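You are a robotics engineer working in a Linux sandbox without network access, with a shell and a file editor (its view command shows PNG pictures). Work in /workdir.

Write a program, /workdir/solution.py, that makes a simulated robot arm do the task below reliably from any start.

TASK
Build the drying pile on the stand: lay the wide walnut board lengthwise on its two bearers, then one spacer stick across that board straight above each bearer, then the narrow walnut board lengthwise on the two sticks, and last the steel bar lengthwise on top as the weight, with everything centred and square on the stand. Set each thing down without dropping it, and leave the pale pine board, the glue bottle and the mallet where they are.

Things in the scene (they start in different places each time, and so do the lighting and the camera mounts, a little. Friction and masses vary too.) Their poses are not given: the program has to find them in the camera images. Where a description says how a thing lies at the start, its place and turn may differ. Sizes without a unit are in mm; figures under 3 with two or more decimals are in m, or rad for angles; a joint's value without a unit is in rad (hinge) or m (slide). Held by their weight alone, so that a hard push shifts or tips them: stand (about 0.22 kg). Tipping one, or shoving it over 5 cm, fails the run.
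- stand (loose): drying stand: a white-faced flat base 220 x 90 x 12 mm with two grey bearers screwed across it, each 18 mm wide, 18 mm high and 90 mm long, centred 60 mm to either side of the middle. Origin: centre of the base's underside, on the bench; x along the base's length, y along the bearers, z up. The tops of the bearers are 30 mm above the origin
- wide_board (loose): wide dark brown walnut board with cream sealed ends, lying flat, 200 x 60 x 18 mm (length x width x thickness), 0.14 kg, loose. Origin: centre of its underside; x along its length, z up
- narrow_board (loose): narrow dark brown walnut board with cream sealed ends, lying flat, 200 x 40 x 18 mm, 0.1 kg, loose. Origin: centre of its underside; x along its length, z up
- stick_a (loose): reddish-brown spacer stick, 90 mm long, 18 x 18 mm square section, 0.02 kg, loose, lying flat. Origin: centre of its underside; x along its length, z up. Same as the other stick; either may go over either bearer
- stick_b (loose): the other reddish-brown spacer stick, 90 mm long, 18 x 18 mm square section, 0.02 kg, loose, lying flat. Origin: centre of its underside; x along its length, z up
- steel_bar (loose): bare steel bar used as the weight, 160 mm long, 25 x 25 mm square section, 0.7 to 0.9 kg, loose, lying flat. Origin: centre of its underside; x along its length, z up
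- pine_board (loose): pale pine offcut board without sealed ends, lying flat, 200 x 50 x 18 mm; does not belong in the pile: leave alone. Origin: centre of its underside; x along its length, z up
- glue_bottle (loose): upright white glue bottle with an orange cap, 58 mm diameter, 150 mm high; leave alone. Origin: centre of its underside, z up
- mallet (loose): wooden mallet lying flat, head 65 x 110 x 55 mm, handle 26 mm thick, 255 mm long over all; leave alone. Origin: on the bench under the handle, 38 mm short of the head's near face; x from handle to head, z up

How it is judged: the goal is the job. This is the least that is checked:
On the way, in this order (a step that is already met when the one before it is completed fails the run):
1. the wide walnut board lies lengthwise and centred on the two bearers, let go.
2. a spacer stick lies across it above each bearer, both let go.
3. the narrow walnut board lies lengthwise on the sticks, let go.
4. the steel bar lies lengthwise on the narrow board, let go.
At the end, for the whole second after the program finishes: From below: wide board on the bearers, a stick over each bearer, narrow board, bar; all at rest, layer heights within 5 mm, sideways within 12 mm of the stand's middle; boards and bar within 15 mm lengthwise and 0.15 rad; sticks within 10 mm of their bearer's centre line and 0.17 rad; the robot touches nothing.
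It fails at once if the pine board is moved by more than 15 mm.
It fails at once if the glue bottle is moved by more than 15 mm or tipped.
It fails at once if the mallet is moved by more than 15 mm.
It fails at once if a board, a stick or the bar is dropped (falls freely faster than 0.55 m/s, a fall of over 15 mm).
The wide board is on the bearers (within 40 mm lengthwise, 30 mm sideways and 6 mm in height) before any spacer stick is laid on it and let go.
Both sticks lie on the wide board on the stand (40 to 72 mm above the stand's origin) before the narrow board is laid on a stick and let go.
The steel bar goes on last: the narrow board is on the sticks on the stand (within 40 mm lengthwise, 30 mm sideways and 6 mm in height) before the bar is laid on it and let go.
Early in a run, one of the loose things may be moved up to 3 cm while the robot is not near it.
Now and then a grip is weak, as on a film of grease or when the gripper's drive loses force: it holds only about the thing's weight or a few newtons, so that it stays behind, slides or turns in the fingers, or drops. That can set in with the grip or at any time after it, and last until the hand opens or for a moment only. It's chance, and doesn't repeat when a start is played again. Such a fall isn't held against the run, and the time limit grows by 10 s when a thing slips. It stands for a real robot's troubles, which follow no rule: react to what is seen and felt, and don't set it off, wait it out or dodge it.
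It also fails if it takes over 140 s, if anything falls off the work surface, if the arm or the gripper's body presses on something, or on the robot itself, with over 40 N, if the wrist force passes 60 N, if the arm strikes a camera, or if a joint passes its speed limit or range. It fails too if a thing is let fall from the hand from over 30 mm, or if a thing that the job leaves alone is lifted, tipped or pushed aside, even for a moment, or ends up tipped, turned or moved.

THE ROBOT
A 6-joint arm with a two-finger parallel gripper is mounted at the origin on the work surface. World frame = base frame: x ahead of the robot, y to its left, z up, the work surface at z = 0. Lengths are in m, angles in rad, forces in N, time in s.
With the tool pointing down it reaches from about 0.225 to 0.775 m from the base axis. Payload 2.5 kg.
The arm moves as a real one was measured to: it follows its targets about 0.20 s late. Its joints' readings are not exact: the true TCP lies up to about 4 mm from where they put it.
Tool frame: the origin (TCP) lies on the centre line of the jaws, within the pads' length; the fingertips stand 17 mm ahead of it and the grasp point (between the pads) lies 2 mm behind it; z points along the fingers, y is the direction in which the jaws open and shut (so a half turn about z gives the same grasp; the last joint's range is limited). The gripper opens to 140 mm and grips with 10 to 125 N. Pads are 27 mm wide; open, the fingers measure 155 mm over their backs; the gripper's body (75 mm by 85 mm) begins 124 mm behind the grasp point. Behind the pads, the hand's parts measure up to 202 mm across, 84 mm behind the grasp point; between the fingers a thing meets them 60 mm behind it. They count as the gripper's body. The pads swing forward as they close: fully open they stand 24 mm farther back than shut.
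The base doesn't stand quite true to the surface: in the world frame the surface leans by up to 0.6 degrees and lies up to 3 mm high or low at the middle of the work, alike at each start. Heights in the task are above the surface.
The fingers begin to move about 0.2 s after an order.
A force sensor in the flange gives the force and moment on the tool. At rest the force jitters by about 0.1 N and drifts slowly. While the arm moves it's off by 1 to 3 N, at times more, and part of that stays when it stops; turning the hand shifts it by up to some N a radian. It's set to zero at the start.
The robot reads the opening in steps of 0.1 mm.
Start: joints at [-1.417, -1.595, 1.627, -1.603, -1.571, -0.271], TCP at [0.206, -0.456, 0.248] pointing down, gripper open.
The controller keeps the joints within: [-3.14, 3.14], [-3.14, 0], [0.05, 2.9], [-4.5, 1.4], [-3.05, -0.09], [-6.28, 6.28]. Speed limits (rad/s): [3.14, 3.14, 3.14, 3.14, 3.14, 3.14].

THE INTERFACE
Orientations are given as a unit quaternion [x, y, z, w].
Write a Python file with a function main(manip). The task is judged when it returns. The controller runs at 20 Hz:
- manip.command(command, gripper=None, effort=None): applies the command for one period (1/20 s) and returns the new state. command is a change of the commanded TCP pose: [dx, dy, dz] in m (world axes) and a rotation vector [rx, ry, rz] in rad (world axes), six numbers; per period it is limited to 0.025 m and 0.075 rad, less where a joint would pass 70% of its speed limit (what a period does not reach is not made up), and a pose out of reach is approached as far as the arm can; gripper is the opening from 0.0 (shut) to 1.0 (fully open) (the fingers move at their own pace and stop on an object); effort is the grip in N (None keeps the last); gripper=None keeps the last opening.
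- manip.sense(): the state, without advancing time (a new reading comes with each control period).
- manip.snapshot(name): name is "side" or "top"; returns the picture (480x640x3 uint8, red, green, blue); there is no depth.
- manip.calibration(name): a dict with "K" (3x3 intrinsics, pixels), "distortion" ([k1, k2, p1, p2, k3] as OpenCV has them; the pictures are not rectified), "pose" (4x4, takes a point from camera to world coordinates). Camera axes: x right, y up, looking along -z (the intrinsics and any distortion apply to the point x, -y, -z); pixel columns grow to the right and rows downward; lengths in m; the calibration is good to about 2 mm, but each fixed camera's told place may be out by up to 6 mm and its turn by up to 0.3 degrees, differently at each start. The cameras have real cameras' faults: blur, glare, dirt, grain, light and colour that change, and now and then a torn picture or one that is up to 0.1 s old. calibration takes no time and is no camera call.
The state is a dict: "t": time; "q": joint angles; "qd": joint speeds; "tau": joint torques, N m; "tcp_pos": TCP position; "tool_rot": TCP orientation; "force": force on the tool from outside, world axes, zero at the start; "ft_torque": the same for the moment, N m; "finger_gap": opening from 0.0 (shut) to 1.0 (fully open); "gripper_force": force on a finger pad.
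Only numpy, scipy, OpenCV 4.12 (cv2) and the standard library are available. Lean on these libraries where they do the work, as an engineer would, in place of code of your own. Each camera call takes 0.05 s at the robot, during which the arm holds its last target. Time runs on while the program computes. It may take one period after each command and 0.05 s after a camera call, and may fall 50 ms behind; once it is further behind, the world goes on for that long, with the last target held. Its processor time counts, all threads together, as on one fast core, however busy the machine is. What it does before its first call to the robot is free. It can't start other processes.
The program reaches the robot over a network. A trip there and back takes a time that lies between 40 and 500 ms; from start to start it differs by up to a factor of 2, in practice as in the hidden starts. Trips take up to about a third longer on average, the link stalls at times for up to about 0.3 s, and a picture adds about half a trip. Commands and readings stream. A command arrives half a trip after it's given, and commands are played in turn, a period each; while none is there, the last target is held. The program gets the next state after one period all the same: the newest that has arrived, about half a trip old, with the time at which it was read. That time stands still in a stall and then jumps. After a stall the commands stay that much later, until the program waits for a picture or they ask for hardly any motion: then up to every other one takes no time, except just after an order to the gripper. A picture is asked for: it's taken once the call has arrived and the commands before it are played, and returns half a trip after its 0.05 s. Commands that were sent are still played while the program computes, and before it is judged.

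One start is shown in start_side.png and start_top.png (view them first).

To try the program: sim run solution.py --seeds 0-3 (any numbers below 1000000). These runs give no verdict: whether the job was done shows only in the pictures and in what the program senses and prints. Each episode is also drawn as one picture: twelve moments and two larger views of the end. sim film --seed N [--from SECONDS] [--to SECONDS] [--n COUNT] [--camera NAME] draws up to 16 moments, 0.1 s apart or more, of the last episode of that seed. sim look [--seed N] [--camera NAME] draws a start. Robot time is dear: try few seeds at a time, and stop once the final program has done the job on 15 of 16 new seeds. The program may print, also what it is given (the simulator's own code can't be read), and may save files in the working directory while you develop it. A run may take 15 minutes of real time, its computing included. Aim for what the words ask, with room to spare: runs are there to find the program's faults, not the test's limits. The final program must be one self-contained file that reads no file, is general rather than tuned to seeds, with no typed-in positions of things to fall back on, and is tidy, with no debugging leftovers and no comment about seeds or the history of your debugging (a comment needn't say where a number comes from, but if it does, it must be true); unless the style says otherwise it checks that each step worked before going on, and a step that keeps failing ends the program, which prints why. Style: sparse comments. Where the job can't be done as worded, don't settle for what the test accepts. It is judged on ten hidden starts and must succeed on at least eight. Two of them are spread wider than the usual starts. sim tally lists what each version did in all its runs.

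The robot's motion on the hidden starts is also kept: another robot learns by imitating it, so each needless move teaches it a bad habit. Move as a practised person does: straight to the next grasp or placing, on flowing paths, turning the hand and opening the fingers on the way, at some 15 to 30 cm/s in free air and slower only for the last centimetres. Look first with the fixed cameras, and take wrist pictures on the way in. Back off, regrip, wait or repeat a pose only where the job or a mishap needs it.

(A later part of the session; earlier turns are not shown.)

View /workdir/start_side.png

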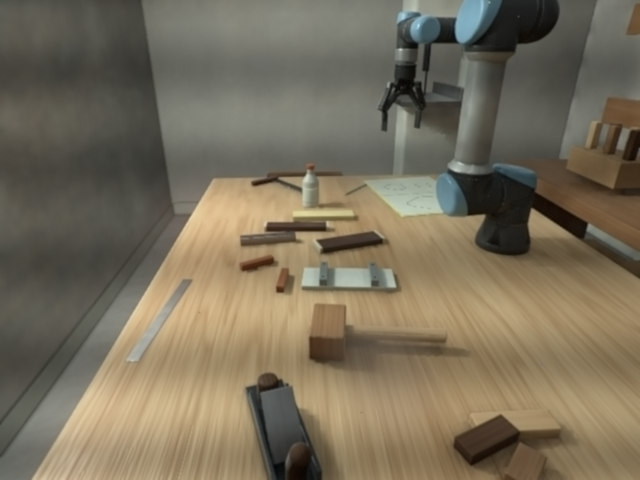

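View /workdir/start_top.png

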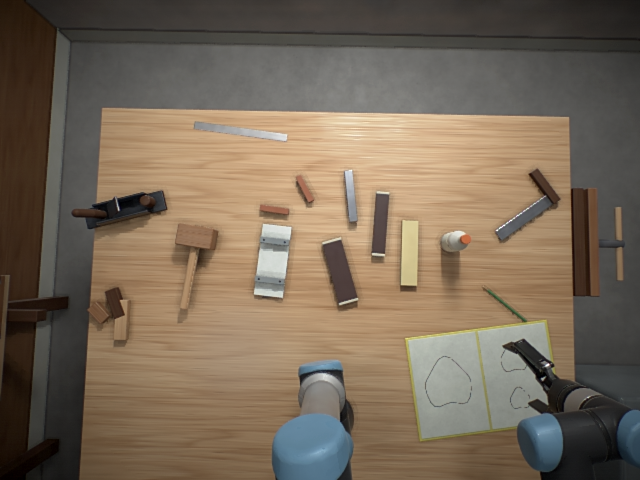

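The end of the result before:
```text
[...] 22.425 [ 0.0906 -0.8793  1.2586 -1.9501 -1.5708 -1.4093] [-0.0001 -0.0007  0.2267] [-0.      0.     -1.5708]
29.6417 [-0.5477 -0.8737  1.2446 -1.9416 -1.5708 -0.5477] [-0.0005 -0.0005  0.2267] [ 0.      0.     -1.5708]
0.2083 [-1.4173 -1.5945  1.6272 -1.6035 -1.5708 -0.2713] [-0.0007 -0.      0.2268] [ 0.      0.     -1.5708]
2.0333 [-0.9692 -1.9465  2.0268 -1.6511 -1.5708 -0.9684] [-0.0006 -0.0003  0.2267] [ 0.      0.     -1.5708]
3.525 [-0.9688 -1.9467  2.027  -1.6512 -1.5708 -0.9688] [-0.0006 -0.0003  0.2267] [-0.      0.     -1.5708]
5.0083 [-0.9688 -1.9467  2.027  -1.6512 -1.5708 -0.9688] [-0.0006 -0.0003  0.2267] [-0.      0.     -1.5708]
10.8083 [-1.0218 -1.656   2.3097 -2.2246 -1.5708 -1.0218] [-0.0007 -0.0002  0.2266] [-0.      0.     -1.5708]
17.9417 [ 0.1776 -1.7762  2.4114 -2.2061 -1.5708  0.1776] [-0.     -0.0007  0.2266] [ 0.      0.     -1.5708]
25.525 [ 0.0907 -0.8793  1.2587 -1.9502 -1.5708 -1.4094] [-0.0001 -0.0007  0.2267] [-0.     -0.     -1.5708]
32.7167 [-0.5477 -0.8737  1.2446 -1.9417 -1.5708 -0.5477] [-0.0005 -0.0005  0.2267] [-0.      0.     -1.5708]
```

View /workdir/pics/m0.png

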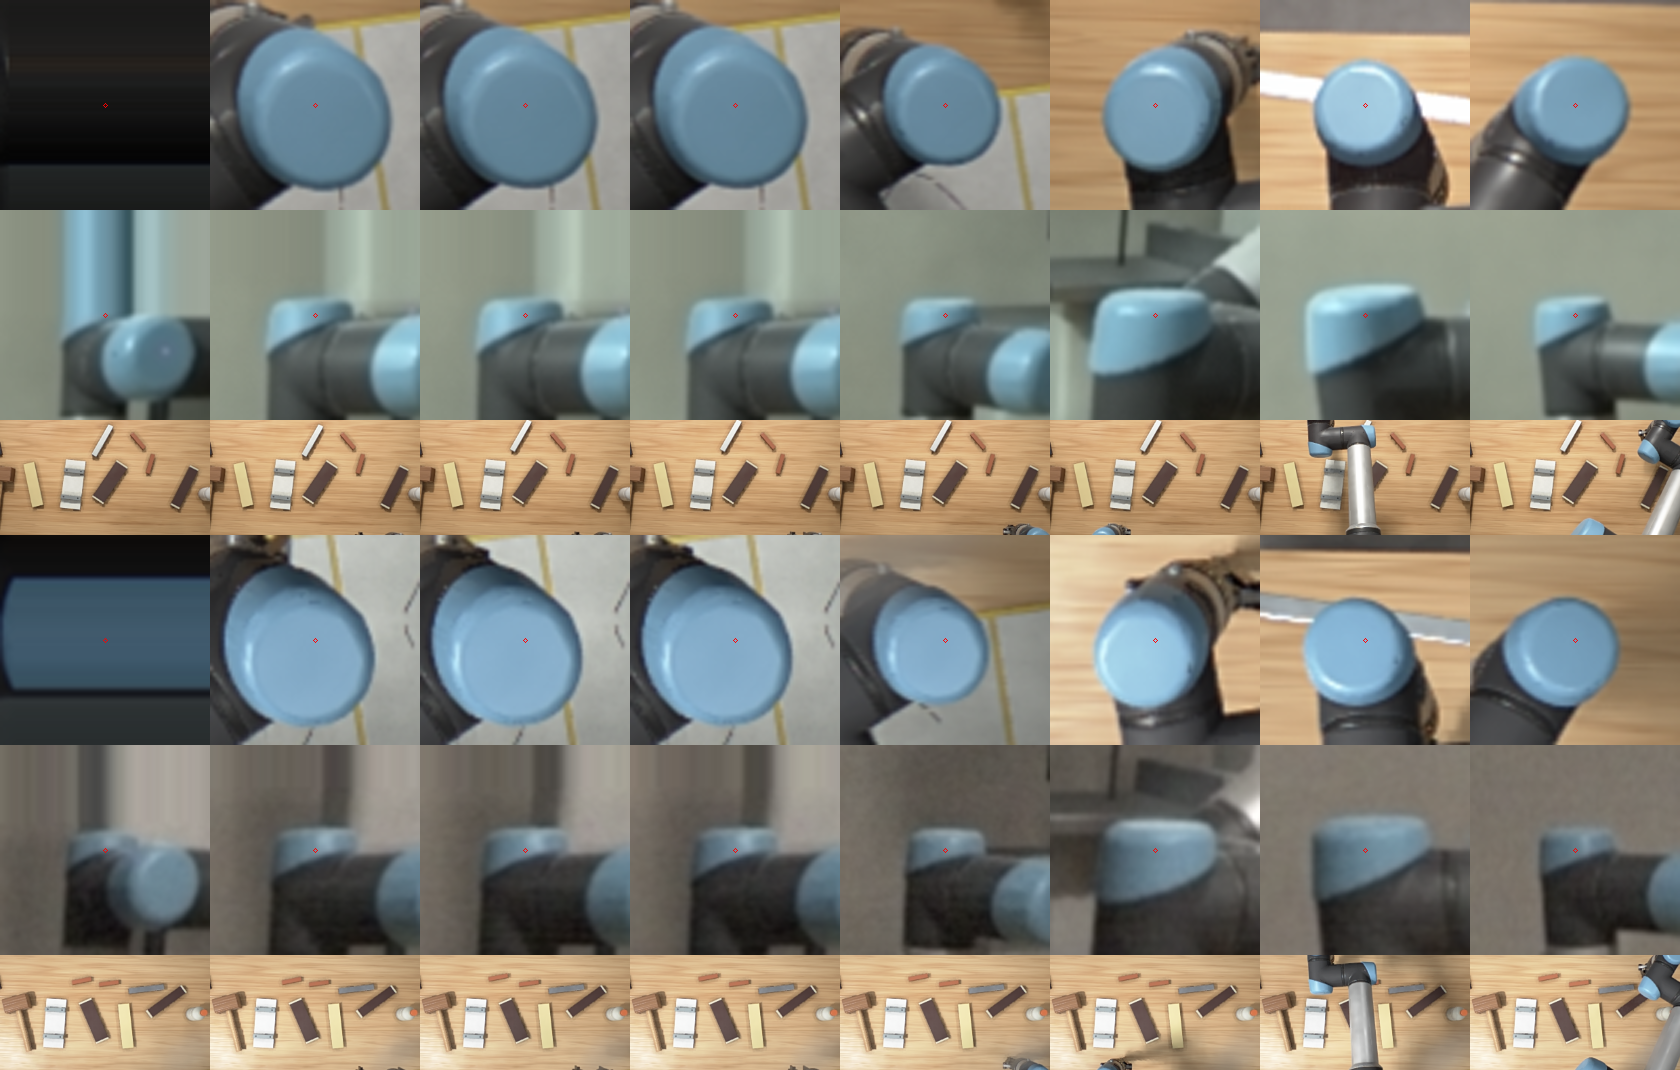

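```bash
cd /workdir; cat > vis.py <<'E'
"""Builds the drying pile: wide board, two spacer sticks, narrow board, steel bar."""
import itertools

import cv2
import numpy as np
from scipy.optimize import least_squares
from scipy.spatial.transform import Rotation

cv2.setNumThreads(1)

# A pose is [x, y, z, yaw, pitch, roll] of the centre of a thing's underside.
SIZE = {"stand": (0.220, 0.090, 0.030), "wide board": (0.200, 0.060, 0.018),
        "narrow board": (0.200, 0.040, 0.018), "stick": (0.090, 0.018, 0.018),
        "bar": (0.160, 0.025, 0.025), "pine board": (0.200, 0.050, 0.018),
        "mallet": (0.065, 0.110, 0.055), "bottle": (0.058, 0.058, 0.150)}
# Weights on log(red, green, blue) that make a thing stand out from the bench.
TINT = {"stand": (-1.0, 0.0, 1.1), "wide board": (-0.3, -0.6, 0.25), "narrow board": (-0.3, -0.6, 0.25),
        "stick": (1.7, -2.0, 0.0), "bar": (-1.0, 0.0, 1.0), "pine board": (-2.6, 3.0, -0.1),
        "mallet": (1.7, -2.0, 0.0), "bottle": (1.6, -1.2, -0.4)}
BEARER_X = 0.060
SEALED_END = 0.008
REACH = (0.24, 0.79)
CAP_TOP = 0.384


class Failed(Exception):
    pass


def bench_z(xy):
    """Height of the bench in the robot's readings, measured by touching it."""
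    return -0.0003 - 0.0038 * (xy[0] - 0.5) - 0.0029 * xy[1]


def wrap(angle):
    """Folds an angle by half turns to within a quarter turn of zero."""
    return (angle + np.pi / 2) % np.pi - np.pi / 2


def rotation(pose):
    return Rotation.from_euler("ZYX", pose[..., 3:]).as_matrix()


def flat_pose(xy, yaw, height=0.0):
    return np.array([xy[0], xy[1], bench_z(xy) + height, yaw, 0.0, 0.0])


def grid(*axes):
    return np.stack(np.meshgrid(*axes, indexing="ij"), -1).reshape(-1, len(axes))


def sample(image, px):
    px = px.astype(np.float32)
    out = cv2.remap(image, px.reshape(len(px), -1, 2), None, cv2.INTER_LINEAR, borderMode=cv2.BORDER_REPLICATE)
    return out.reshape(px.shape[:-1] + image.shape[2:])


def arm_frames(q):
    """Link frames of the arm, with the UR5e's dimensions."""
    frame, frames = np.diag([-1.0, -1.0, 1.0, 1.0]), []
    for angle, d, a, twist in zip(q, (0.1625, 0, 0, 0.1333, 0.0997, 0.0996), (0, -0.425, -0.3922, 0, 0, 0),
                                  np.array([1, 0, 0, 1, -1, 0]) * np.pi / 2):
        link = np.eye(4)
        link[:3, :3] = Rotation.from_euler("ZX", [angle, twist]).as_matrix()
        link[:3, 3] = a * np.cos(angle), a * np.sin(angle), d
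        frame = frame @ link
        frames.append(frame)
    return frames


class Thing:
    """A thing made of boxes, whose edges are cut into short pieces for fitting to pictures."""

    def __init__(self, kind):
        self.kind, self.size, self.tint = kind, np.array(SIZE[kind]), np.array(TINT[kind], np.float32)
        self.pose = None
        length, width, height = self.size
        if kind == "stand":
            boxes = [((0, 0, 0.006), (length, width, 0.012))]
            boxes += [((x, 0, 0.021), (0.018, width, 0.018)) for x in (-BEARER_X, BEARER_X)]
        else:
            length -= 2 * SEALED_END * (kind in ("wide board", "narrow board"))
            boxes = [((0, 0, height / 2), (length, width, height))]
        self.boxes = [(np.array(c), np.array(s) / 2) for c, s in boxes]
        self.face = 2 * self.boxes[0][1]
        points, normals, tinted = [], [], []
        for number, (centre, half) in enumerate(self.boxes):
            for axis, a, b in itertools.product(range(3), (-1, 1), (-1, 1)):
                if axis == 2 and half[2] < 0.02:
                    continue
                pair = np.eye(3)[[(axis + 1) % 3, (axis + 2) % 3]] * [[a], [b]]
                count = max(2, round(half[axis] / 0.015))
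                run = np.linspace(-1, 1, 6 * count) * (half[axis] - 0.002)
                edge = centre + pair.sum(0) * half + np.outer(run, np.eye(3)[axis])
                points += list(edge.reshape(count, 6, 3))
                normals += [pair] * count
                tinted += [number == 0] * count
        self.points, self.normals, self.tinted = np.array(points), np.array(normals), np.array(tinted)

    def hides(self, points, eye, pose):
        turn = rotation(pose)
        start = (points - pose[:3]) @ turn
        ray = (eye - pose[:3]) @ turn - start + 1e-9
        hidden = np.zeros(len(points), bool)
        for centre, half in self.boxes:
            a, b = (centre - half + 0.001 - start) / ray, (centre + half - 0.001 - start) / ray
            hidden |= np.maximum(np.minimum(a, b).max(1), 0) < np.maximum(a, b).min(1)
        return hidden

    def distance(self, xy, pose=None):
        """Distance of points from the footprint."""
        pose = self.pose if pose is None else pose
        c, s = np.cos(pose[3]), np.sin(pose[3])
        local = np.abs((xy - pose[:2]) @ np.array([[c, -s], [s, c]]))
        if self.kind == "bottle":
            return np.linalg.norm(local, axis=-1) - self.size[0] / 2
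        over = local - self.size[:2] / 2
        return np.linalg.norm(np.maximum(over, 0), axis=-1) + np.minimum(over.max(-1), 0)


class Camera:
    def __init__(self, calibration):
        self.matrix, self.distortion = np.array(calibration["K"]), np.array(calibration["distortion"])
        pose = np.array(calibration["pose"])
        self.turn, self.eye = pose[:3, :3] * [1, -1, -1], pose[:3, 3].copy()

    def project(self, points):
        local = (points - self.eye) @ self.turn
        x, y = local[..., 0] / local[..., 2], local[..., 1] / local[..., 2]
        k1, k2, p1, p2, k3 = self.distortion
        r = x * x + y * y
        radial = 1 + r * (k1 + r * (k2 + r * k3))
        bent = np.stack([x * radial + 2 * p1 * x * y + p2 * (r + 2 * x * x),
                         y * radial + 2 * p2 * x * y + p1 * (r + 2 * y * y)], -1)
        return bent * np.diag(self.matrix)[:2] + self.matrix[:2, 2]

    def to_plane(self, px, z):
        ray = cv2.undistortPoints(np.reshape(px, (1, 1, 2)), self.matrix, self.distortion).ravel()
        ray = self.turn @ [*ray, 1.0]
        return self.eye + ray * (z - self.eye[2]) / ray[2]

    def corrected(self, points, pixels, noise):
        """The camera near this one that best shows the points at the pixels."""
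        def moved(x):
            camera = Camera.__new__(Camera)
            camera.matrix, camera.distortion = self.matrix, self.distortion
            camera.eye, camera.turn = self.eye + 0.004 * x[:3], cv2.Rodrigues(0.003 * x[3:])[0] @ self.turn
            return camera

        def errors(x):
            miss = (moved(x).project(np.array(points)) - pixels).ravel() / noise
            return np.r_[miss / (1 + miss ** 2 / 4) ** 0.25, x]
        return moved(least_squares(errors, np.zeros(6), method="lm", ftol=1e-3).x)


class Picture:
    def __init__(self, camera, image, state):
        self.camera, self.state = camera, state
        self.image = cv2.GaussianBlur(image, (3, 3), 0.6).astype(np.float32)
        self.frames = arm_frames(state["q"])
        self.arm = self.draw_arm()

    def draw_arm(self):
        o, z = [f[:3, 3] for f in self.frames], [f[:3, 2] for f in self.frames]
        tcp, (_, jaw, down) = self.state["tcp_pos"], Rotation.from_quat(self.state["tool_rot"]).as_matrix().T
        upper = 0.138 * z[0]
        links = [(o[0] + upper, o[1] + upper, 0.065), (o[1], o[1] + upper, 0.07), (o[1], o[2], 0.05),
                 (o[2], o[3], 0.05), (o[3] - 0.02 * z[3], o[4], 0.048), (o[4] - 0.02 * down, tcp - 0.15 * down, 0.048)]
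        half = 0.07 * self.state["finger_gap"]
        for side in (-jaw, jaw):
            knuckle = tcp - 0.09 * down + (0.05 + half / 2) * side
            pad = tcp + (half + 0.004) * side
            links += [(tcp - 0.15 * down + 0.03 * side, knuckle, 0.022), (knuckle, pad - 0.05 * down, 0.02),
                      (tcp - 0.14 * down, pad - 0.05 * down, 0.02), (pad - 0.05 * down, pad + 0.004 * down, 0.016)]
        mask = np.zeros(self.image.shape[:2], np.uint8)
        for a, b, radius in links:
            ends = np.array([a, b])
            depth = ((ends - self.camera.eye) @ self.camera.turn[:, 2]).min()
            a, b = np.clip(self.camera.project(ends), -2000, 2000).astype(int).tolist()
            cv2.line(mask, a, b, 255, int(2 * radius * self.camera.matrix[0, 0] / max(depth, 0.2)) + 1)
        return mask

    def steps(self, px, normals, reach):
        """Relative colour step, inside less outside, across each piece at half-pixel offsets."""
        offsets = np.arange(-2 * reach - 2, 2 * reach + 3) / 2
        profile = sample(self.image, px[:, :, None] + normals[:, None, None] * offsets[:, None]).mean(1)
        level = cv2.blur(profile, (13, 1)) + 15
        return (profile[:, :-4] - profile[:, 4:]) / level[:, 2:-2]

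    def edges(self, thing, pose, others, span):
        """Edge strength across each visible piece, and how the pose moves each piece in pixels."""
        eye, turn = self.camera.eye, rotation(pose)
        points = thing.points @ turn.T + pose[:3]
        middle, normals = points.mean(1), thing.normals @ turn.T
        facing = np.einsum("nij,nj->ni", normals, eye - middle) > 0
        px = self.camera.project(points)
        along = px[:, -1] - px[:, 0]
        length = np.linalg.norm(along, axis=1)
        keep = facing.any(1) & (sample(self.arm, px).max(1) == 0) & (length > 1)
        keep &= ((px > 2) & (px < [637, 477])).all((1, 2))
        for other in others:
            if np.linalg.norm(other.pose[:2] - pose[:2]) < 0.3:
                keep &= ~other.hides(middle, eye, other.pose)
        if len(thing.boxes) > 1:
            keep &= ~thing.hides(middle, eye, pose)
        if not keep.any():
            return None
        px, middle, normals, facing, length = px[keep], middle[keep], normals[keep], facing[keep], length[keep]
        across = along[keep][:, ::-1] * [1, -1] / length[:, None]
        base = self.camera.project(middle)
        outward = self.camera.project(middle + 0.001 * normals.sum(1)) - base
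        across *= np.sign((across * outward).sum(1))[:, None]
        axes = np.array([[0, 0, 1], [-np.sin(pose[3]), np.cos(pose[3]), 0], turn[:, 0]])
        motion = np.concatenate([np.broadcast_to(np.eye(3)[:, None], (3, len(px), 3)),
                                 np.cross(axes[:, None], middle - pose[:3])])
        jacobian = ((self.camera.project(middle + 1e-4 * motion) - base) * across).sum(2).T / 1e-4
        reach = int(np.abs(jacobian).dot(span).max()) + 2
        step = self.steps(px, across, reach)
        plain = np.linalg.norm(step @ np.float32([[0.2, 0.2, 0.2], [1.5, -1.5, 0], [0, 1, -1]]).T, axis=2)
        tinted = np.maximum(step @ thing.tint, 0)
        plain, tinted = plain / (plain + 0.2), tinted / (tinted + 0.2)
        outline = ~facing.all(1)
        coloured = thing.tinted[keep] & ((normals[:, :, 2] > 0.7).any(1) if thing.kind == "bar" else outline)
        strength = np.where(coloured[:, None], 0.7 * tinted + 0.3 * plain, plain)
        weight = np.minimum(length / 6, 1) * np.where(coloured | ~thing.tinted[keep], 1, 0.4)
        return strength, jacobian, weight

    def find_cap(self):
        """The top of the blue wrist cap, which is on the tool's axis: its point and its pixel, or None."""
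        out, down = self.frames[3][:3, 2], self.frames[5][:3, 2]
        top = self.state["tcp_pos"] - CAP_TOP * down
        angle = np.linspace(0, 2 * np.pi, 48, endpoint=False)[:, None]
        ring = np.cos(angle) * out + np.sin(angle) * np.cross(down, out)
        shape = [top + radius * ring + depth * down
                 for radius, depth in ((CP[0], 0), (CP[1], 0.007), (CP[2], CP[3] + CP[4] * np.cos(angle)))]
        hull = self.camera.project(np.concatenate(shape))
        if not ((hull > 8) & (hull < [631, 471])).all():
            return None
        normals = np.hstack([np.cos(angle), np.sin(angle)])
        rim = hull[(normals @ hull.T).argmax(1)]
        shift = np.zeros(2)
        for reach in (8, 3):
            offsets = np.arange(-4 * reach - 4, 4 * reach + 5) / 4
            colour = sample(self.image, (rim + shift)[:, None] + normals[:, None] * offsets[:, None])
            blue = np.maximum(colour[..., 2] - colour[..., 0], 0)
            drop = blue[:, :-8] - blue[:, 8:]
            found = offsets[4:-4][drop.argmax(1)]
            model = np.c_[normals, np.ones(len(rim))]
            good = drop.max(1) > 8
            for limit in (3, 1.5, 0.9):
                if good.sum() < 24:
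                    return None
                solution = np.linalg.lstsq(model[good], found[good], rcond=None)[0]
                good = (drop.max(1) > 8) & (np.abs(model @ solution - found) < limit)
            shift += solution[:2]
        self.dbg = (good.sum(), solution[2], np.minimum(np.abs(model @ solution - found),1).mean(), rim+shift)
        return (top, self.camera.project(top) + shift) if good.sum() >= 28 and abs(solution[2]) < 1.5 else None

CP=[0.030,0.0365,0.039,0.033,0.018]

def scan(edges, moves):
    """Summed edge strength for each change of pose."""
    total = np.zeros(len(moves))
    for strength, jacobian, weight in edges:
        columns = 2 * moves @ jacobian.T + strength.shape[1] // 2
        rows = np.broadcast_to(np.arange(len(weight)), columns.shape)
        total += cv2.remap(strength, columns.astype(np.float32), rows.astype(np.float32), cv2.INTER_LINEAR) @ weight
    return total


def fit(thing, pose, pictures, others=(), shift=0.006, turn=0.08):
    """Slides and turns a thing until its edges match the pictures: pose, quality, amount seen."""
    pose = pose.copy()
    while True:
        span = np.array([shift, shift, 0, turn, 0, 0])
        edges = [e for e in (p.edges(thing, pose, others, 1.4 * span) for p in pictures) if e]
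        seen = sum(weight.sum() for _, _, weight in edges)
        if seen < 2:
            return pose, 0.0, seen
        last = shift < 0.007
        run = np.linspace(-1, 1, 7 if last else 2 * int(shift / 0.003) + 1)
        unit = grid(run, run, [0], np.linspace(-1, 1, 7 if last else 11), [0], [0])
        move = np.zeros(6)
        for scale in (1, 0.25) if last else (1,):
            moves = move + scale * span * unit
            score = scan(edges, moves)
            best = np.argmax(score - 0.1 * ((moves / (span + 1e-9)) ** 2).sum(1))
            move = moves[best]
        pose += move
        if last:
            return pose, score[best] / seen, seen
        shift, turn = max(shift / 3, 0.006), max(turn / 2, 0.08)


class Plan:
    """A picture redrawn as a map of the bench, in colours relative to the bench's own."""
    CELL = 0.004
    ORIGIN = np.array([0.16, -0.58])

    def __init__(self, picture, height=0.016):
        self.xy = self.ORIGIN + self.CELL * np.indices((176, 291)).transpose(1, 2, 0)
        px = picture.camera.project(np.dstack([self.xy, np.full(self.xy.shape[:2], height)]))
        colour = sample(picture.image, px)
        self.arm = sample(picture.arm, px) > 0
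        colour[self.arm] = np.median(colour[~self.arm][::7], axis=0)
        bench = cv2.medianBlur(colour[::3, ::3].astype(np.uint8), 21)
        bench = cv2.resize(bench.astype(np.float32), colour.shape[1::-1])
        self.colour = np.log((colour + 15) / (bench + 15))
        self.colour[self.arm] = 0

    def contrast(self, thing, taken):
        image = np.clip(self.colour @ thing.tint, 0, 1.2)
        for other in taken:
            image[other.distance(self.xy) < 0.004] = 0
        return cv2.blur(image, (1, 1))

    def candidates(self, thing, taken, count):
        """Places where a patch of the thing's colour and size stands out on all sides, best first."""
        image = self.contrast(thing, taken)
        length, width = thing.face[:2]
        body = cv2.blur(image, (max(3, int(width / self.CELL)) | 1,) * 2)
        radius = np.linalg.norm(self.xy, axis=2)
        body[(radius < REACH[0]) | (radius > REACH[1])] = 0
        cells = np.argwhere(body[::2, ::2] > 0.04) * 2
        if not len(cells):
            return []
        cells = cells[np.argsort(-body[tuple(cells.T)])[:2000]]
        smooth = cv2.blur(image, (3, 3))
        inside = grid(np.linspace(-1, 1, 5) * (length / 2 - 0.009), np.array([-1, 1]) * max(width / 2 - 0.010, 0))
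        sides = grid(np.linspace(-1, 1, 4) * length / 3, np.array([-1, 1]) * (width / 2 + 0.012))
        ends = grid(np.array([-1, 1]) * (length / 2 + 0.012), np.array([-1, 1]) * width / 5)
        probes = np.concatenate([inside, sides, ends]) / self.CELL
        yaws = np.linspace(-np.pi / 2, np.pi / 2, 30, endpoint=False)
        scores = []
        for yaw in yaws:
            c, s = np.cos(yaw), np.sin(yaw)
            v = sample(smooth, (cells + (probes @ [[c, s], [-s, c]])[:, None])[..., ::-1])
            around = np.array([v[10:18:2].mean(0), v[11:18:2].mean(0), v[18:20].mean(0), v[20:].mean(0)])
            level = (v[:10].mean(0) + v[:10].min(0)) / 2
            scores.append((level - (around.max(0) + around.mean(0)) / 2) / (level + 0.15))
        scores = np.array(scores)
        score, yaw, found = scores.max(0), yaws[scores.argmax(0)], []
        xy = self.ORIGIN + self.CELL * cells
        while len(found) < count and score.max() > 0.08:
            best = score.argmax()
            found.append((score[best], flat_pose(xy[best], yaw[best])))
            score[thing.distance(xy, found[-1][1]) < 0.012] = 0
        return found
E
cat > t1.py <<'E'
import pickle,time,sys
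from vis import *
def draw(im,cam,th,pose,Z,col):
    p=th.points@rotation(pose).T+pose[:3];n=th.normals@rotation(pose).T
    f=(np.einsum('nij,nj->ni',n,cam.eye-p.mean(1))>0).any(1)
    for a in cam.project(p[f]): cv2.line(im,tuple(((a[0]+.5)*Z).astype(int).tolist()),tuple(((a[-1]+.5)*Z).astype(int).tolist()),col,1)
if __name__=='__main__':
  out=[]
  for i in range(20):
    d=pickle.load(open(f'data/s{i}.pkl','rb'));t=time.process_time()
    P=[Picture(Camera(d['cal_'+n]),d[n][0],d['s']) for n in('top','side')]
    pl=Plan(P[0]);taken=[];Z=2;im=cv2.resize(d['top'][0][:,:,::-1],None,fx=Z,fy=Z,interpolation=cv2.INTER_CUBIC);msg=''
    for k in('wide board','narrow board','stand','mallet','pine board','bar','stick','stick'):
        th=Thing(k);c=pl.candidates(th,taken,3)
        r=[(s,)+fit(th,p,P[:1],taken,0.012,0.15) for s,p in c]
        msg+=f' |{k[:4]} '+','.join('%d/%d'%(100*x[0],100*x[2]) for x in r)
        if r:
            th.pose=max(r,key=lambda x:x[0]+x[2])[1];taken.append(th);draw(im,P[0].camera,th,th.pose,Z,(0,255,0))
    print(i,round(time.process_time()-t,2),msg);out.append(im[280:640,300:1000])
  for k in range(2):cv2.imwrite(f'pics/m{k}.png',np.vstack([np.hstack(out[k*10+j*2:k*10+j*2+2]) for j in range(5)]))
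E
OMP_NUM_THREADS=1 python3 t1.py
```

```text
0 0.99  |wide 54/48,53/39,20/18 |narr 43/33,41/32,22/20 |stan 60/43,23/10,20/18 |mall 40/18,38/13,32/15 |pine 71/65,38/23,33/28 |bar 49/42,34/29,25/40 |stic 55/47,32/24,32/28 |stic 32/24,32/28,30/19
1 0.78  |wide 63/54,56/45,33/25 |narr 61/54,32/34,23/15 |stan 67/50,32/13,29/16 |mall 39/26,39/21,32/17 |pine 52/56,31/29,24/28 |bar 72/60,30/44,29/27 |stic 64/54,59/52,47/41 |stic 59/52,47/41,41/35
2 0.84  |wide 57/55,44/41,36/29 |narr 55/55,42/44,42/37 |stan 70/51,37/25,27/15 |mall 36/29,34/20,29/49 |pine 55/55,30/30,29/29 |bar 72/60,29/35,24/35 |stic 61/49,54/47,39/33 |stic 54/47,46/49,39/33
3 0.8  |wide 56/62,30/30,29/42 |narr 50/59,30/22,27/26 |stan 67/47,29/20,26/16 |mall 50/20,46/19,46/18 |pine 64/59,38/29,32/29 |bar 43/62,34/14,24/28 |stic 71/57,67/63,65/59 |stic 71/57,65/59,49/46
4 0.77  |wide 63/59,57/41,23/24 |narr 64/57,26/34,22/22 |stan 66/48,35/19,30/18 |mall 39/14,39/16,32/15 |pine 61/61,32/29,29/5 |bar 68/58,35/48,24/23 |stic 58/51,40/33,29/18 |stic 40/33,29/18,27/31
5 0.67  |wide 58/59,58/46,37/28 |narr 60/56,49/29,46/39 |stan 47/39,27/20,21/9 |mall 55/24,47/14,43/14 |pine 41/55,36/25,31/28 |bar 63/52,26/26,25/24 |stic 71/58,49/42,41/48 |stic 49/42,41/48,40/29
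6 0.74  |wide 61/59,46/43,22/24 |narr 64/62,27/31,22/21 |stan 64/45,35/20,30/23 |mall 36/42,33/18,32/25 |pine 61/55,33/26,25/11 |bar 71/59,28/13,28/29 |stic 61/54,60/53,36/28 |stic 60/53,36/28,33/30
7 0.88  |wide 59/54,40/44,34/23 |narr 55/57,36/25,33/21 |stan 70/54,35/15,28/14 |mall 43/16,42/20,40/15 |pine 65/58,41/35,35/22 |bar 73/62,37/31,34/48 |stic 63/56,40/44,36/32 |stic 40/44,36/32,34/41
8 0.9  |wide 64/58,45/43,24/25 |narr 67/62,39/30,24/18 |stan 67/50,36/17,34/20 |mall 49/18,35/14,35/20 |pine 58/56,35/30,23/15 |bar 73/58,28/24,25/34 |stic 53/52,41/39,36/31 |stic 41/39,36/31,26/24
9 0.73  |wide 57/51,25/24,21/24 |narr 36/25,30/38,19/16 |stan 58/40,22/21,21/15 |mall 38/18,37/20,33/15 |pine 27/30,23/22,19/16 |bar 58/51,18/23,17/30 |stic 58/50,46/35,45/44 |stic 46/35,45/44,43/47
10 0.73  |wide 67/54,40/43,24/19 |narr 64/61,47/33,32/22 |stan 72/49,34/22,29/15 |mall 37/20,35/24,35/17 |pine 59/61,31/25,31/25 |bar 74/60,36/11,28/37 |stic 65/52,38/42,37/43 |stic 38/42,37/43,36/28
11 0.7  |wide 52/48,13/11,11/13 |narr 30/32,16/15,11/11 |stan 51/37,17/12,15/11 |mall 34/18,34/14,31/21 |pine 42/50,21/15,13/17 |bar 46/44,15/19,9/11 |stic 56/47,30/17,26/20 |stic 30/17,26/20,25/19
12 0.73  |wide 53/57,36/41,34/28 |narr 52/58,36/29,29/20 |stan 69/44,32/21,32/17 |mall 32/38,28/17,25/20 |pine 69/65,34/26,27/23 |bar 71/57,29/33,27/35 |stic 56/50,48/42,41/38 |stic 48/42,41/38,40/37
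13 0.93  |wide 57/42,56/53,25/28 |narr 62/54,51/28,28/19 |stan 71/48,33/24,22/18 |mall 33/16,33/21,32/16 |pine 64/57,40/29,29/22 |bar 70/58,29/32,26/28 |stic 60/50,35/35,27/27 |stic 35/35,29/47,27/27
14 0.92  |wide 53/52,53/39,31/25 |narr 42/47,28/24,25/20 |stan 68/48,33/18,30/15 |mall 30/19,28/11,28/22 |pine 64/58,33/30,26/36 |bar 67/52,34/12,32/28 |stic 55/49,34/28,34/30 |stic 34/28,34/30,29/39
15 0.79  |wide 39/41,27/26,26/35 |narr 28/29,27/19,25/19 |stan 69/49,37/17,33/16 |mall 37/25,36/18,35/37 |pine 64/58,46/49,40/34 |bar 71/60,34/41,27/34 |stic 65/55,59/45,35/23 |stic 59/45,49/55,35/23
16 0.8  |wide 64/60,33/43,32/25 |narr 42/51,33/35,30/18 |stan 70/51,31/21,29/16 |mall 31/28,31/31,28/26 |pine 66/64,32/25,23/21 |bar 70/57,35/33,31/9 |stic 61/53,59/52,36/36 |stic 59/52,36/36,33/29
17 0.88  |wide 62/52,44/44,28/15 |narr 60/61,47/32,38/33 |stan 69/47,33/17,29/19 |mall 43/14,41/15,41/17 |pine 66/60,34/24,32/20 |bar 69/58,27/30,27/28 |stic 69/57,41/34,39/46 |stic 41/34,39/46,33/25
18 0.87  |wide 56/51,54/36,17/15 |narr 63/51,21/21,21/21 |stan 56/44,32/15,31/19 |mall 38/23,35/15,31/18 |pine 56/62,31/29,29/30 |bar 65/55,28/12,26/31 |stic 60/55,34/40,33/34 |stic 34/40,33/34,32/31
19 0.75  |wide 64/42,61/54,29/29 |narr 64/54,27/24,25/18 |stan 67/50,36/23,30/12 |mall 35/15,33/13,29/19 |pine 71/64,40/32,28/13 |bar 66/58,28/32,24/33 |stic 54/41,31/19,29/30 |stic 31/19,29/30,29/36
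```

View /workdir/pics/m0.png

```bash
cd /workdir; cat > t2.py <<'E'
import pickle
from vis import *
rows=[]
for i in (0,5,9,11,8):
    d=pickle.load(open(f'data/s{i}.pkl','rb'))
    pl=Plan(Picture(Camera(d['cal_top']),d['top'][0],d['s']))
    rows.append(np.hstack([pl.contrast(Thing(k),[])[::-1,::-1]*300 for k in('wide board','stick','bar','pine board','bottle')]))
cv2.imwrite('pics/m2.png',np.vstack(rows))
E
python3 t2.py
```

View /workdir/pics/m2.png

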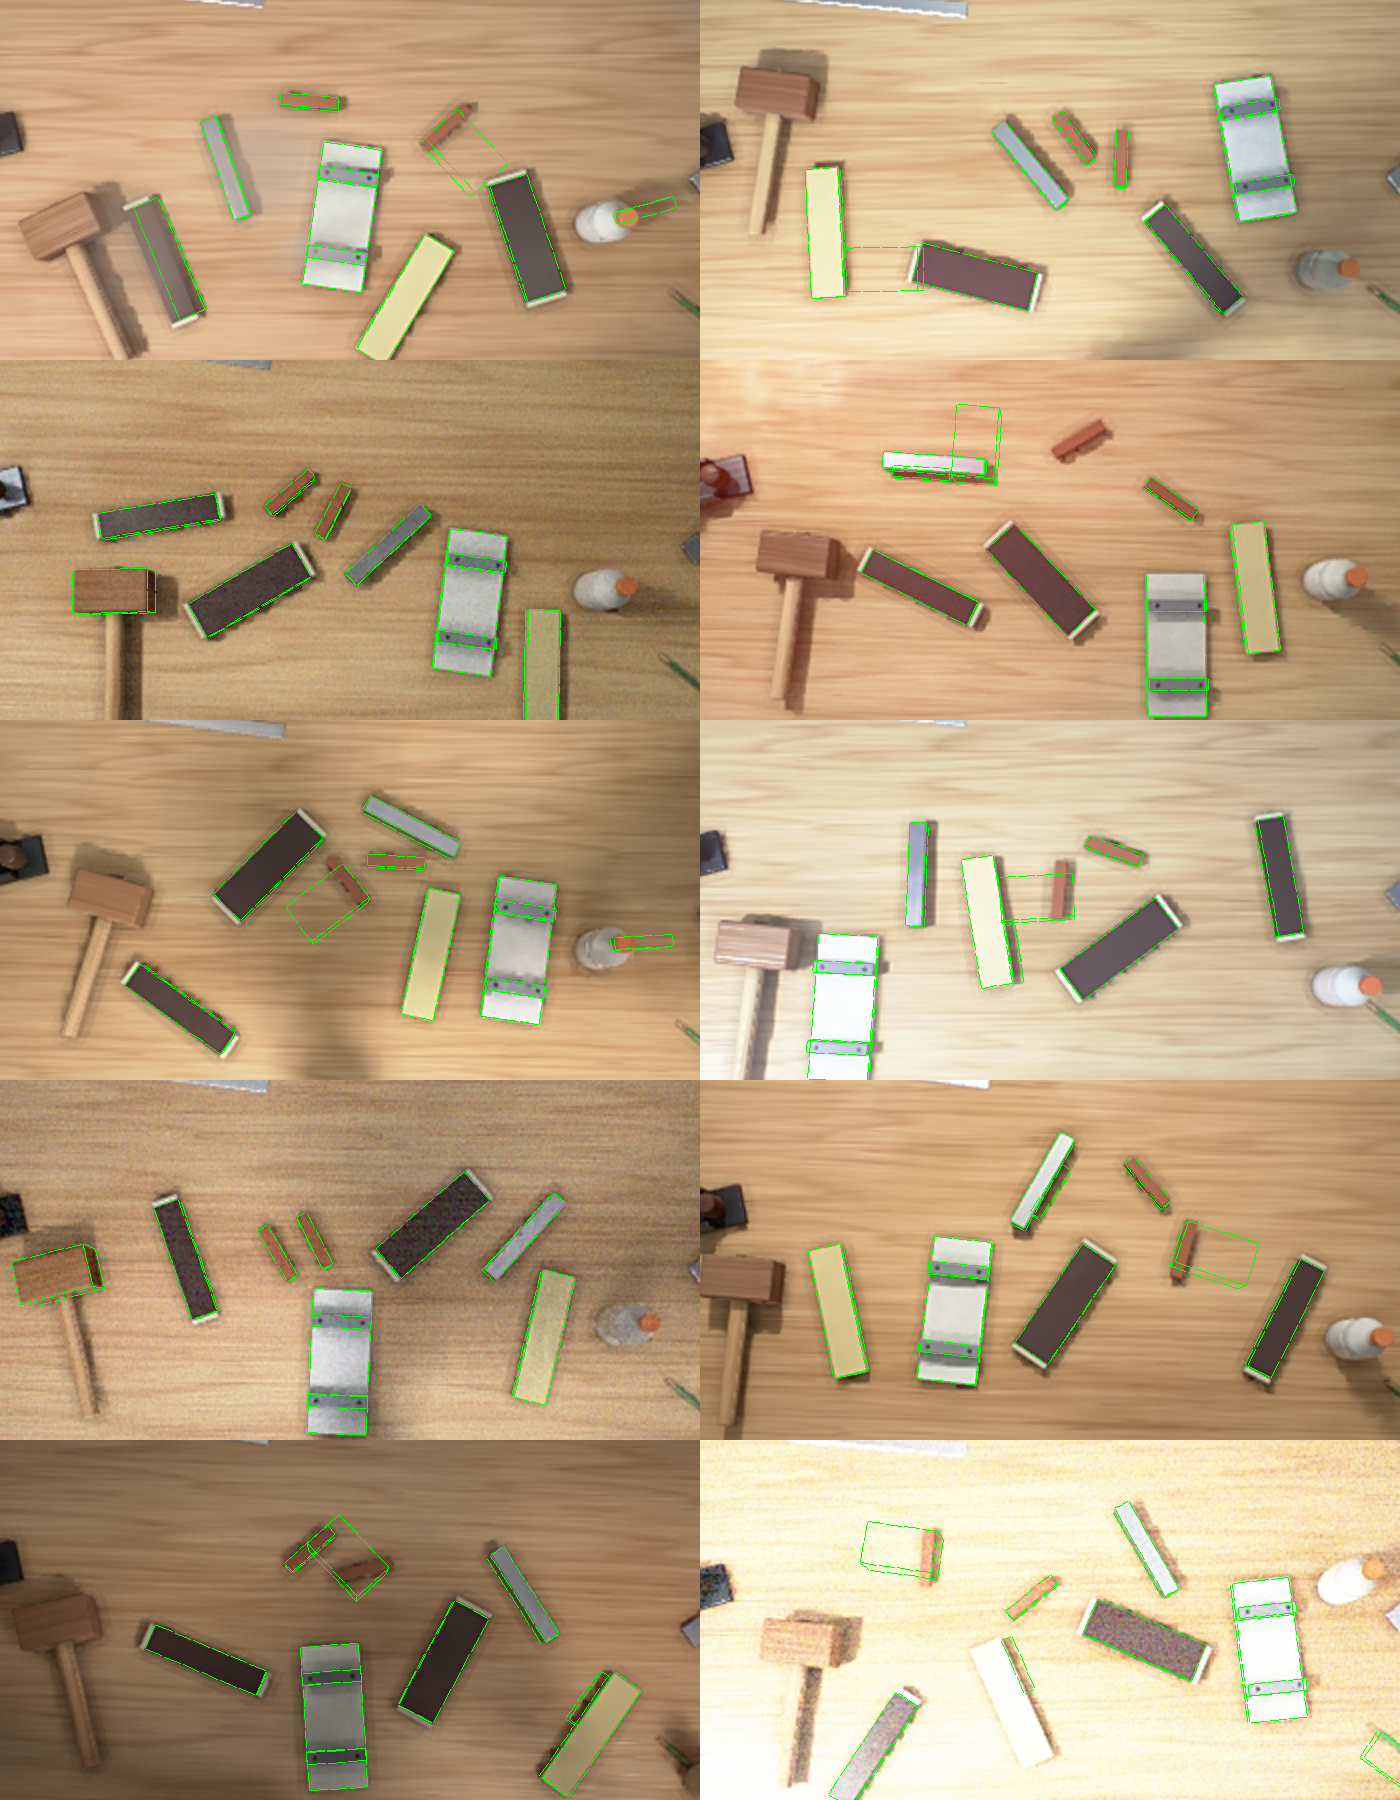

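```text
[ WARN:0@0.639] global loadsave.cpp:1063 imwrite_ Unsupported depth image for selected encoder is fallbacked to CV_8U.
```

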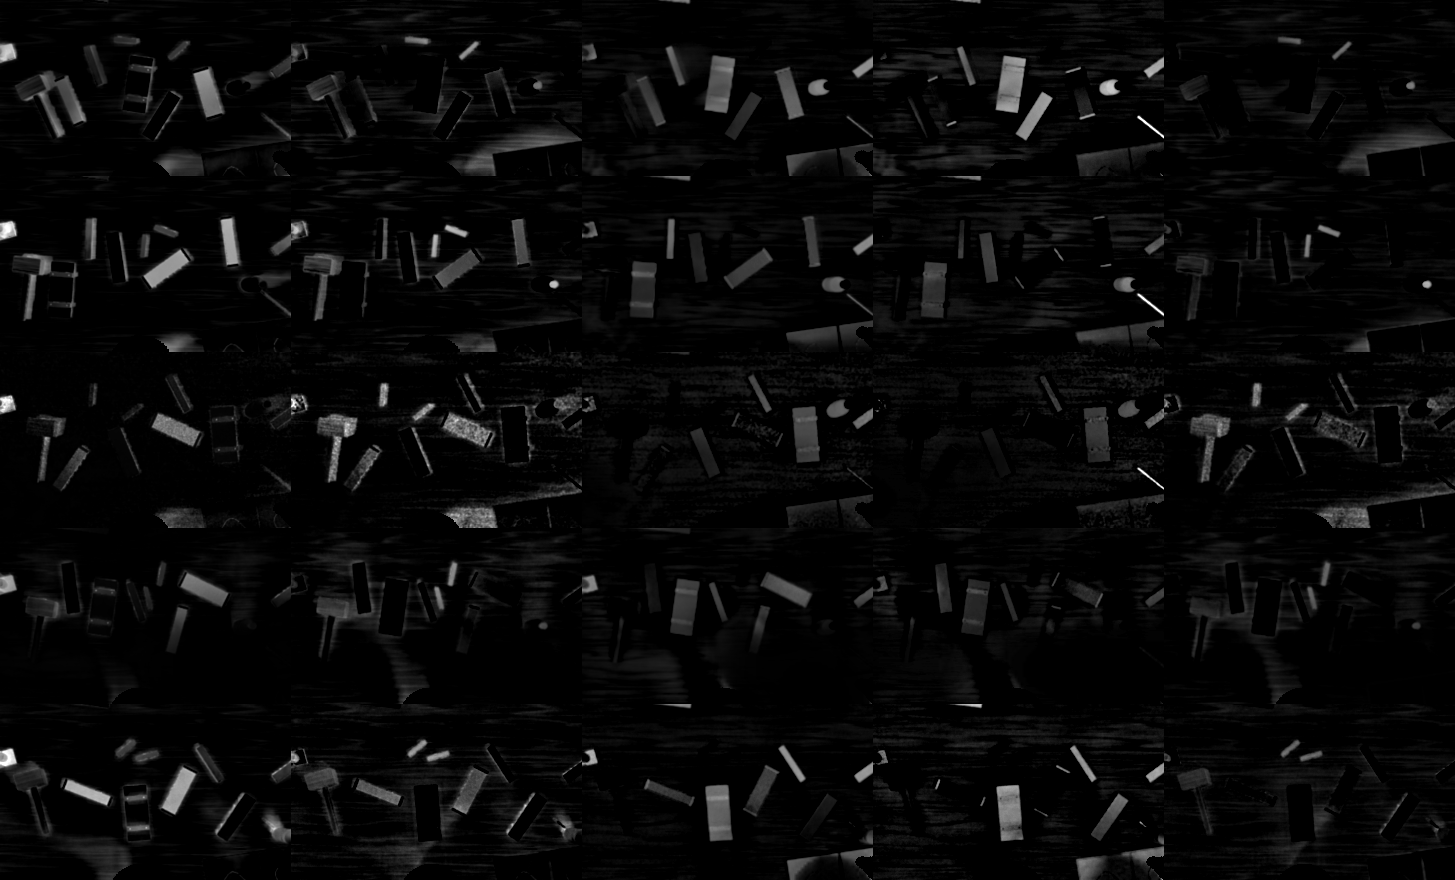

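```bash
cd /workdir; cat > t2.py <<'E'
import pickle
from vis import *
np.set_printoptions(precision=2,suppress=True,linewidth=200)
S={}
for i in range(20):
    d=pickle.load(open(f'data/s{i}.pkl','rb'))
    P=[Picture(Camera(d['cal_'+n]),d[n][0],d['s']) for n in('top','side')]
    pl=Plan(P[0]);ps=Plan(P[1]);taken=[]
    for k in('wide board','narrow board','stand','pine board','bar','stick'):
        th=Thing(k);c=pl.candidates(th,taken,1);th.pose=fit(th,c[0][1],P[:1],taken,0.012,0.15)[0];taken.append(th)
        m=th.distance(pl.xy)<-.005
        S.setdefault(k,[]).append(np.r_[np.median(pl.colour[m],0),np.median(ps.colour[m],0)])
        if k=='pine board':
            D=th.distance(pl.xy);m=(D>.004)&(D<.012);c=pl.colour[m];c=c[np.argsort(c.sum(1))[:15]];S.setdefault('shadow',[]).append(np.r_[c.mean(0),0,0,0])
        if k=='wide board' and i<8:
            x=np.arange(.08,.112,.002)
            pr=[sample(P[0].image,P[0].camera.project((np.stack([sg*x,0*x,0*x+.018],1)@rotation(th.pose).T+th.pose[:3]))[None])[0,:,1] for sg in(1,-1)]
            print(np.mean(pr,0).round())
for k,v in S.items():
    v=np.array(v);print(k,'lum, R-G, B-G')
    for o in (0,3):
      for f in(v[:,o+1],v[:,o]-v[:,o+1],v[:,o+2]-v[:,o+1]):print('  ',f)
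E
python3 t2.py; OMP_NUM_THREADS=1 python3 -m cProfile -s tottime t1.py | grep -A22 tottime
```

```text
[ 79.  79.  78.  76.  79.  89. 123. 163. 189. 187. 166. 142. 129. 132. 138. 142.]
[ 89.  88.  86.  84.  87. 105. 142. 193. 225. 225. 200. 176. 173. 182. 194. 201.]
[ 58.  58.  58.  58.  59.  70. 101. 145. 173. 174. 152. 122. 105. 101. 108. 117.]
[ 69.  69.  68.  66.  67.  81. 113. 156. 187. 183. 163. 133. 112. 114. 120. 123.]
[ 53.  53.  52.  51.  58.  75. 108. 144. 168. 158. 139. 120. 109. 112. 117. 122.]
[ 87.  86.  84.  84.  86. 115. 160. 206. 234. 226. 196. 162. 142. 145. 150. 159.]
[ 52.  55.  57.  57.  56.  65.  92. 127. 150. 150. 134. 116. 105. 107. 114. 120.]
[ 67.  67.  66.  64.  68.  83. 118. 166. 187. 188. 157. 124. 113. 113. 119. 127.]
wide board lum, R-G, B-G
   [-0.5  -0.77 -0.74 -0.77 -0.75 -0.71 -0.75 -0.68 -0.75 -0.6  -0.68 -0.42 -0.6  -0.62 -0.57 -0.51 -0.77 -0.72 -0.49 -0.62]
   [-0.09  0.16 -0.02  0.14 -0.02  0.02 -0.02 -0.02  0.02  0.12 -0.02 -0.09 -0.01 -0.03 -0.02 -0.04  0.04  0.02  0.1  -0.02]
   [0.22 0.25 0.24 0.24 0.24 0.22 0.19 0.24 0.21 0.16 0.24 0.19 0.21 0.21 0.21 0.22 0.25 0.22 0.18 0.21]
   [-0.53 -0.88 -0.87 -0.83 -0.62 -0.7  -0.62 -0.62 -0.59 -0.59 -0.6  -0.58 -0.03 -0.74 -0.61 -0.58 -0.34 -0.64 -0.45 -0.37]
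   [ 0.    0.04  0.06  0.05 -0.01  0.08  0.01 -0.    0.01  0.03 -0.02 -0.01 -0.08  0.05  0.01  0.   -0.06  0.03  0.05 -0.08]
   [0.08 0.19 0.19 0.14 0.17 0.15 0.1  0.16 0.1  0.14 0.18 0.13 0.08 0.1  0.17 0.14 0.19 0.17 0.16 0.15]
narrow board lum, R-G, B-G
   [-0.37 -0.6  -0.51 -0.74 -0.73 -0.77 -0.85 -0.75 -0.84 -0.28 -0.58 -0.15 -0.58 -0.41 -0.4  -0.09 -0.54 -0.77 -0.62 -0.68]
   [-0.03 -0.02 -0.09  0.16  0.02  0.02  0.01  0.02  0.03  0.14 -0.04 -0.05 -0.04 -0.06 -0.07  0.02 -0.03  0.03  0.14 -0.01]
   [ 0.14  0.24  0.27  0.22  0.23  0.22  0.21  0.25  0.21 -0.1   0.25  0.09  0.24  0.11  0.2  -0.02  0.25  0.22  0.19  0.23]
   [-0.5  -0.67 -0.93 -0.9  -0.65 -0.64 -0.81 -0.59 -0.62 -0.01 -0.52 -0.5  -0.09 -0.38 -0.69 -0.06 -0.14 -0.71 -0.62 -0.11]
   [ 0.02  0.04  0.08  0.06  0.01  0.08  0.03  0.02 -0.02  0.02  0.01 -0.02 -0.1   0.07  0.04  0.01 -0.07  0.07  0.04 -0.1 ]
   [ 0.03  0.09  0.19  0.16  0.17  0.06  0.13  0.09  0.16  0.01  0.09  0.12  0.15 -0.04  0.06 -0.01  0.13  0.12  0.18  0.12]
stand lum, R-G, B-G
   [0.18 0.21 0.22 0.1  0.17 0.09 0.14 0.26 0.11 0.07 0.22 0.04 0.24 0.26 0.22 0.27 0.2  0.19 0.1  0.26]
   [-0.16 -0.15 -0.16 -0.14 -0.12 -0.05 -0.13 -0.19 -0.15 -0.06 -0.18 -0.04 -0.18 -0.15 -0.13 -0.15 -0.16 -0.12 -0.06 -0.16]
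   [0.13 0.23 0.24 0.21 0.2  0.07 0.17 0.23 0.18 0.15 0.22 0.12 0.2  0.22 0.18 0.22 0.24 0.2  0.16 0.21]
   [0.19 0.21 0.14 0.11 0.12 0.07 0.11 0.21 0.1  0.06 0.13 0.21 0.16 0.24 0.18 0.21 0.21 0.27 0.16 0.19]
   [-0.14 -0.11 -0.1  -0.1  -0.08 -0.05 -0.1  -0.13 -0.09 -0.06 -0.11 -0.13 -0.1  -0.11 -0.09 -0.09 -0.12 -0.14 -0.07 -0.1 ]
   [0.13 0.17 0.17 0.15 0.15 0.16 0.14 0.2  0.09 0.09 0.14 0.14 0.11 0.16 0.13 0.12 0.15 0.18 0.13 0.12]
pine board lum, R-G, B-G
   [ 0.28  0.15  0.15  0.19  0.22  0.13  0.18  0.24  0.12 -0.06  0.14  0.07  0.24  0.21  0.27  0.27  0.22  0.22  0.17  0.25]
   [-0.15 -0.1  -0.08 -0.1  -0.1  -0.06 -0.1  -0.13 -0.08  0.04 -0.1  -0.05 -0.13 -0.1  -0.11 -0.1  -0.12 -0.11 -0.09 -0.13]
   [-0.02  0.05 -0.01 -0.01 -0.02  0.04 -0.04  0.01 -0.03 -0.05  0.05  0.    0.04 -0.01 -0.   -0.02  0.07  0.01  0.11 -0.01]
   [ 0.24  0.17  0.06  0.09  0.16  0.11  0.14  0.2  -0.07 -0.11  0.19  0.11  0.21  0.21  0.21  0.26  0.19  0.18  0.25  0.24]
   [-0.09 -0.08 -0.01 -0.04 -0.04 -0.07 -0.06 -0.11 -0.03  0.02 -0.09 -0.06 -0.05 -0.09 -0.08 -0.06 -0.08 -0.06 -0.05 -0.11]
   [-0.02 -0.   -0.02 -0.01 -0.01  0.07 -0.02  0.01 -0.03 -0.05  0.   -0.04 -0.   -0.    0.01 -0.03  0.03 -0.02 -0.    0.04]
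shadow lum, R-G, B-G
   [-0.54 -0.6  -0.63 -0.52 -0.33 -0.64 -0.37 -0.7  -0.87 -0.19 -0.79 -0.27 -0.91 -0.54 -0.37 -0.39 -0.67 -0.57 -0.43 -0.68]
   [ 0.05  0.13  0.08  0.08  0.09  0.07  0.04  0.06  0.17  0.1   0.07  0.08  0.08 -0.03  0.02  0.03  0.07  0.04  0.09  0.05]
   [-0.04 -0.01 -0.06 -0.06 -0.06  0.04 -0.06 -0.09 -0.08 -0.15 -0.04  0.01 -0.05  0.11 -0.01 -0.03 -0.05 -0.04 -0.07 -0.02]
   [0. 0. 0. 0. 0. 0. 0. 0. 0. 0. 0. 0. 0. 0. 0. 0. 0. 0. 0. 0.]
   [0. 0. 0. 0. 0. 0. 0. 0. 0. 0. 0. 0. 0. 0. 0. 0. 0. 0. 0. 0.]
   [0. 0. 0. 0. 0. 0. 0. 0. 0. 0. 0. 0. 0. 0. 0. 0. 0. 0. 0. 0.]
bar lum, R-G, B-G
   [-0.01 -0.04 -0.17  0.18  0.07 -0.17  0.17  0.24  0.02  0.01 -0.11  0.03  0.17  0.12  0.15  0.35  0.12 -0.2   0.19  0.27]
   [-0.12 -0.19 -0.21 -0.14 -0.16 -0.08 -0.16 -0.21 -0.19 -0.07 -0.22 -0.06 -0.21 -0.22 -0.14 -0.18 -0.19 -0.2  -0.12 -0.22]
   [0.17 0.28 0.28 0.26 0.3  0.26 0.29 0.27 0.28 0.18 0.3  0.14 0.23 0.24 0.24 0.27 0.25 0.27 0.26 0.25]
   [ 0.01 -0.31 -0.52 -0.43 -0.25 -0.37 -0.17 -0.11 -0.34 -0.25 -0.46 -0.11  0.42 -0.36 -0.44  0.26 -0.58 -0.62 -0.31 -0.45]
   [-0.15 -0.09 -0.05 -0.12 -0.06  0.03 -0.   -0.1  -0.02 -0.06 -0.09 -0.03 -0.02 -0.13 -0.05 -0.13 -0.02 -0.06 -0.06 -0.05]
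   [ 0.17  0.13  0.12  0.22  0.16  0.14  0.08  0.17  0.05  0.1   0.18  0.03  0.14  0.14  0.1   0.17 -0.01  0.13  0.1   0.05]
stick lum, R-G, B-G
   [-0.38 -0.37 -0.39 -0.53 -0.33 -0.44 -0.4  -0.43 -0.41 -0.24 -0.4  -0.3  -0.28 -0.35 -0.27 -0.32 -0.36 -0.38 -0.22 -0.36]
   [0.22 0.23 0.2  0.3  0.21 0.27 0.26 0.23 0.22 0.23 0.23 0.21 0.23 0.2  0.24 0.24 0.27 0.25 0.23 0.2 ]
   [-0.01  0.04  0.04  0.01  0.03  0.01 -0.03  0.03  0.02 -0.11  0.04  0.03  0.01  0.08  0.01  0.01  0.04  0.01 -0.01  0.03]
   [-0.34 -0.49 -0.31 -0.61 -0.26 -0.45 -0.34 -0.41 -0.67 -0.05 -0.21 -0.5   0.09 -0.48 -0.63 -0.22 -0.22 -0.36 -0.19 -0.6 ]
   [0.14 0.21 0.15 0.21 0.14 0.25 0.17 0.16 0.18 0.04 0.09 0.18 0.02 0.21 0.25 0.1  0.07 0.19 0.17 0.17]
   [-0.02 -0.09 -0.03 -0.08 -0.01 -0.06 -0.04 -0.04 -0.03  0.01 -0.01 -0.04  0.1  -0.05 -0.06  0.02  0.08 -0.02  0.02 -0.  ]
   ncalls  tottime  percall  cumtime  percall filename:lineno(function)
      160    4.248    0.027   13.964    0.087 vis.py:317(candidates)
    63626    3.353    0.000    3.353    0.000 {method 'reduce' of 'numpy.ufunc' objects}
     8200    2.916    0.000    2.916    0.000 {remap}
    24224    1.933    0.000    1.933    0.000 {method 'astype' of 'numpy.ndarray' objects}
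     1040    0.974    0.001    3.863    0.004 vis.py:110(distance)
     4580    0.585    0.000    0.769    0.000 vis.py:127(project)
    30900    0.539    0.000    1.093    0.000 _methods.py:117(_mean)
      960    0.494    0.001    2.631    0.003 vis.py:190(edges)
        2    0.373    0.186    0.373    0.186 {imwrite}
     6480    0.268    0.000    1.262    0.000 _linalg.py:2623(norm)
      960    0.263    0.000    0.545    0.001 vis.py:183(steps)
       40    0.213    0.005    0.213    0.005 {resize}
     2931    0.193    0.000    0.238    0.000 vis.py:40(rotation)
     9120    0.176    0.000    0.238    0.000 _stride_tricks_impl.py:340(_broadcast_to)
    30900    0.160    0.000    0.195    0.000 _methods.py:75(_count_reduce_items)
     1440    0.151    0.000    0.501    0.000 vis.py:261(scan)
     1651    0.149    0.000    0.310    0.000 vis.py:100(hides)
      480    0.148    0.000    3.762    0.008 vis.py:271(fit)
     6020    0.136    0.000    0.149    0.000 shape_base.py:380(stack)
     1440    0.126    0.000    0.126    0.000 {blur}
     4080    0.120    0.000    0.173    0.000 function_base.py:26(linspace)
      160    0.107    0.001    0.268    0.002 vis.py:74(__init__)
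```

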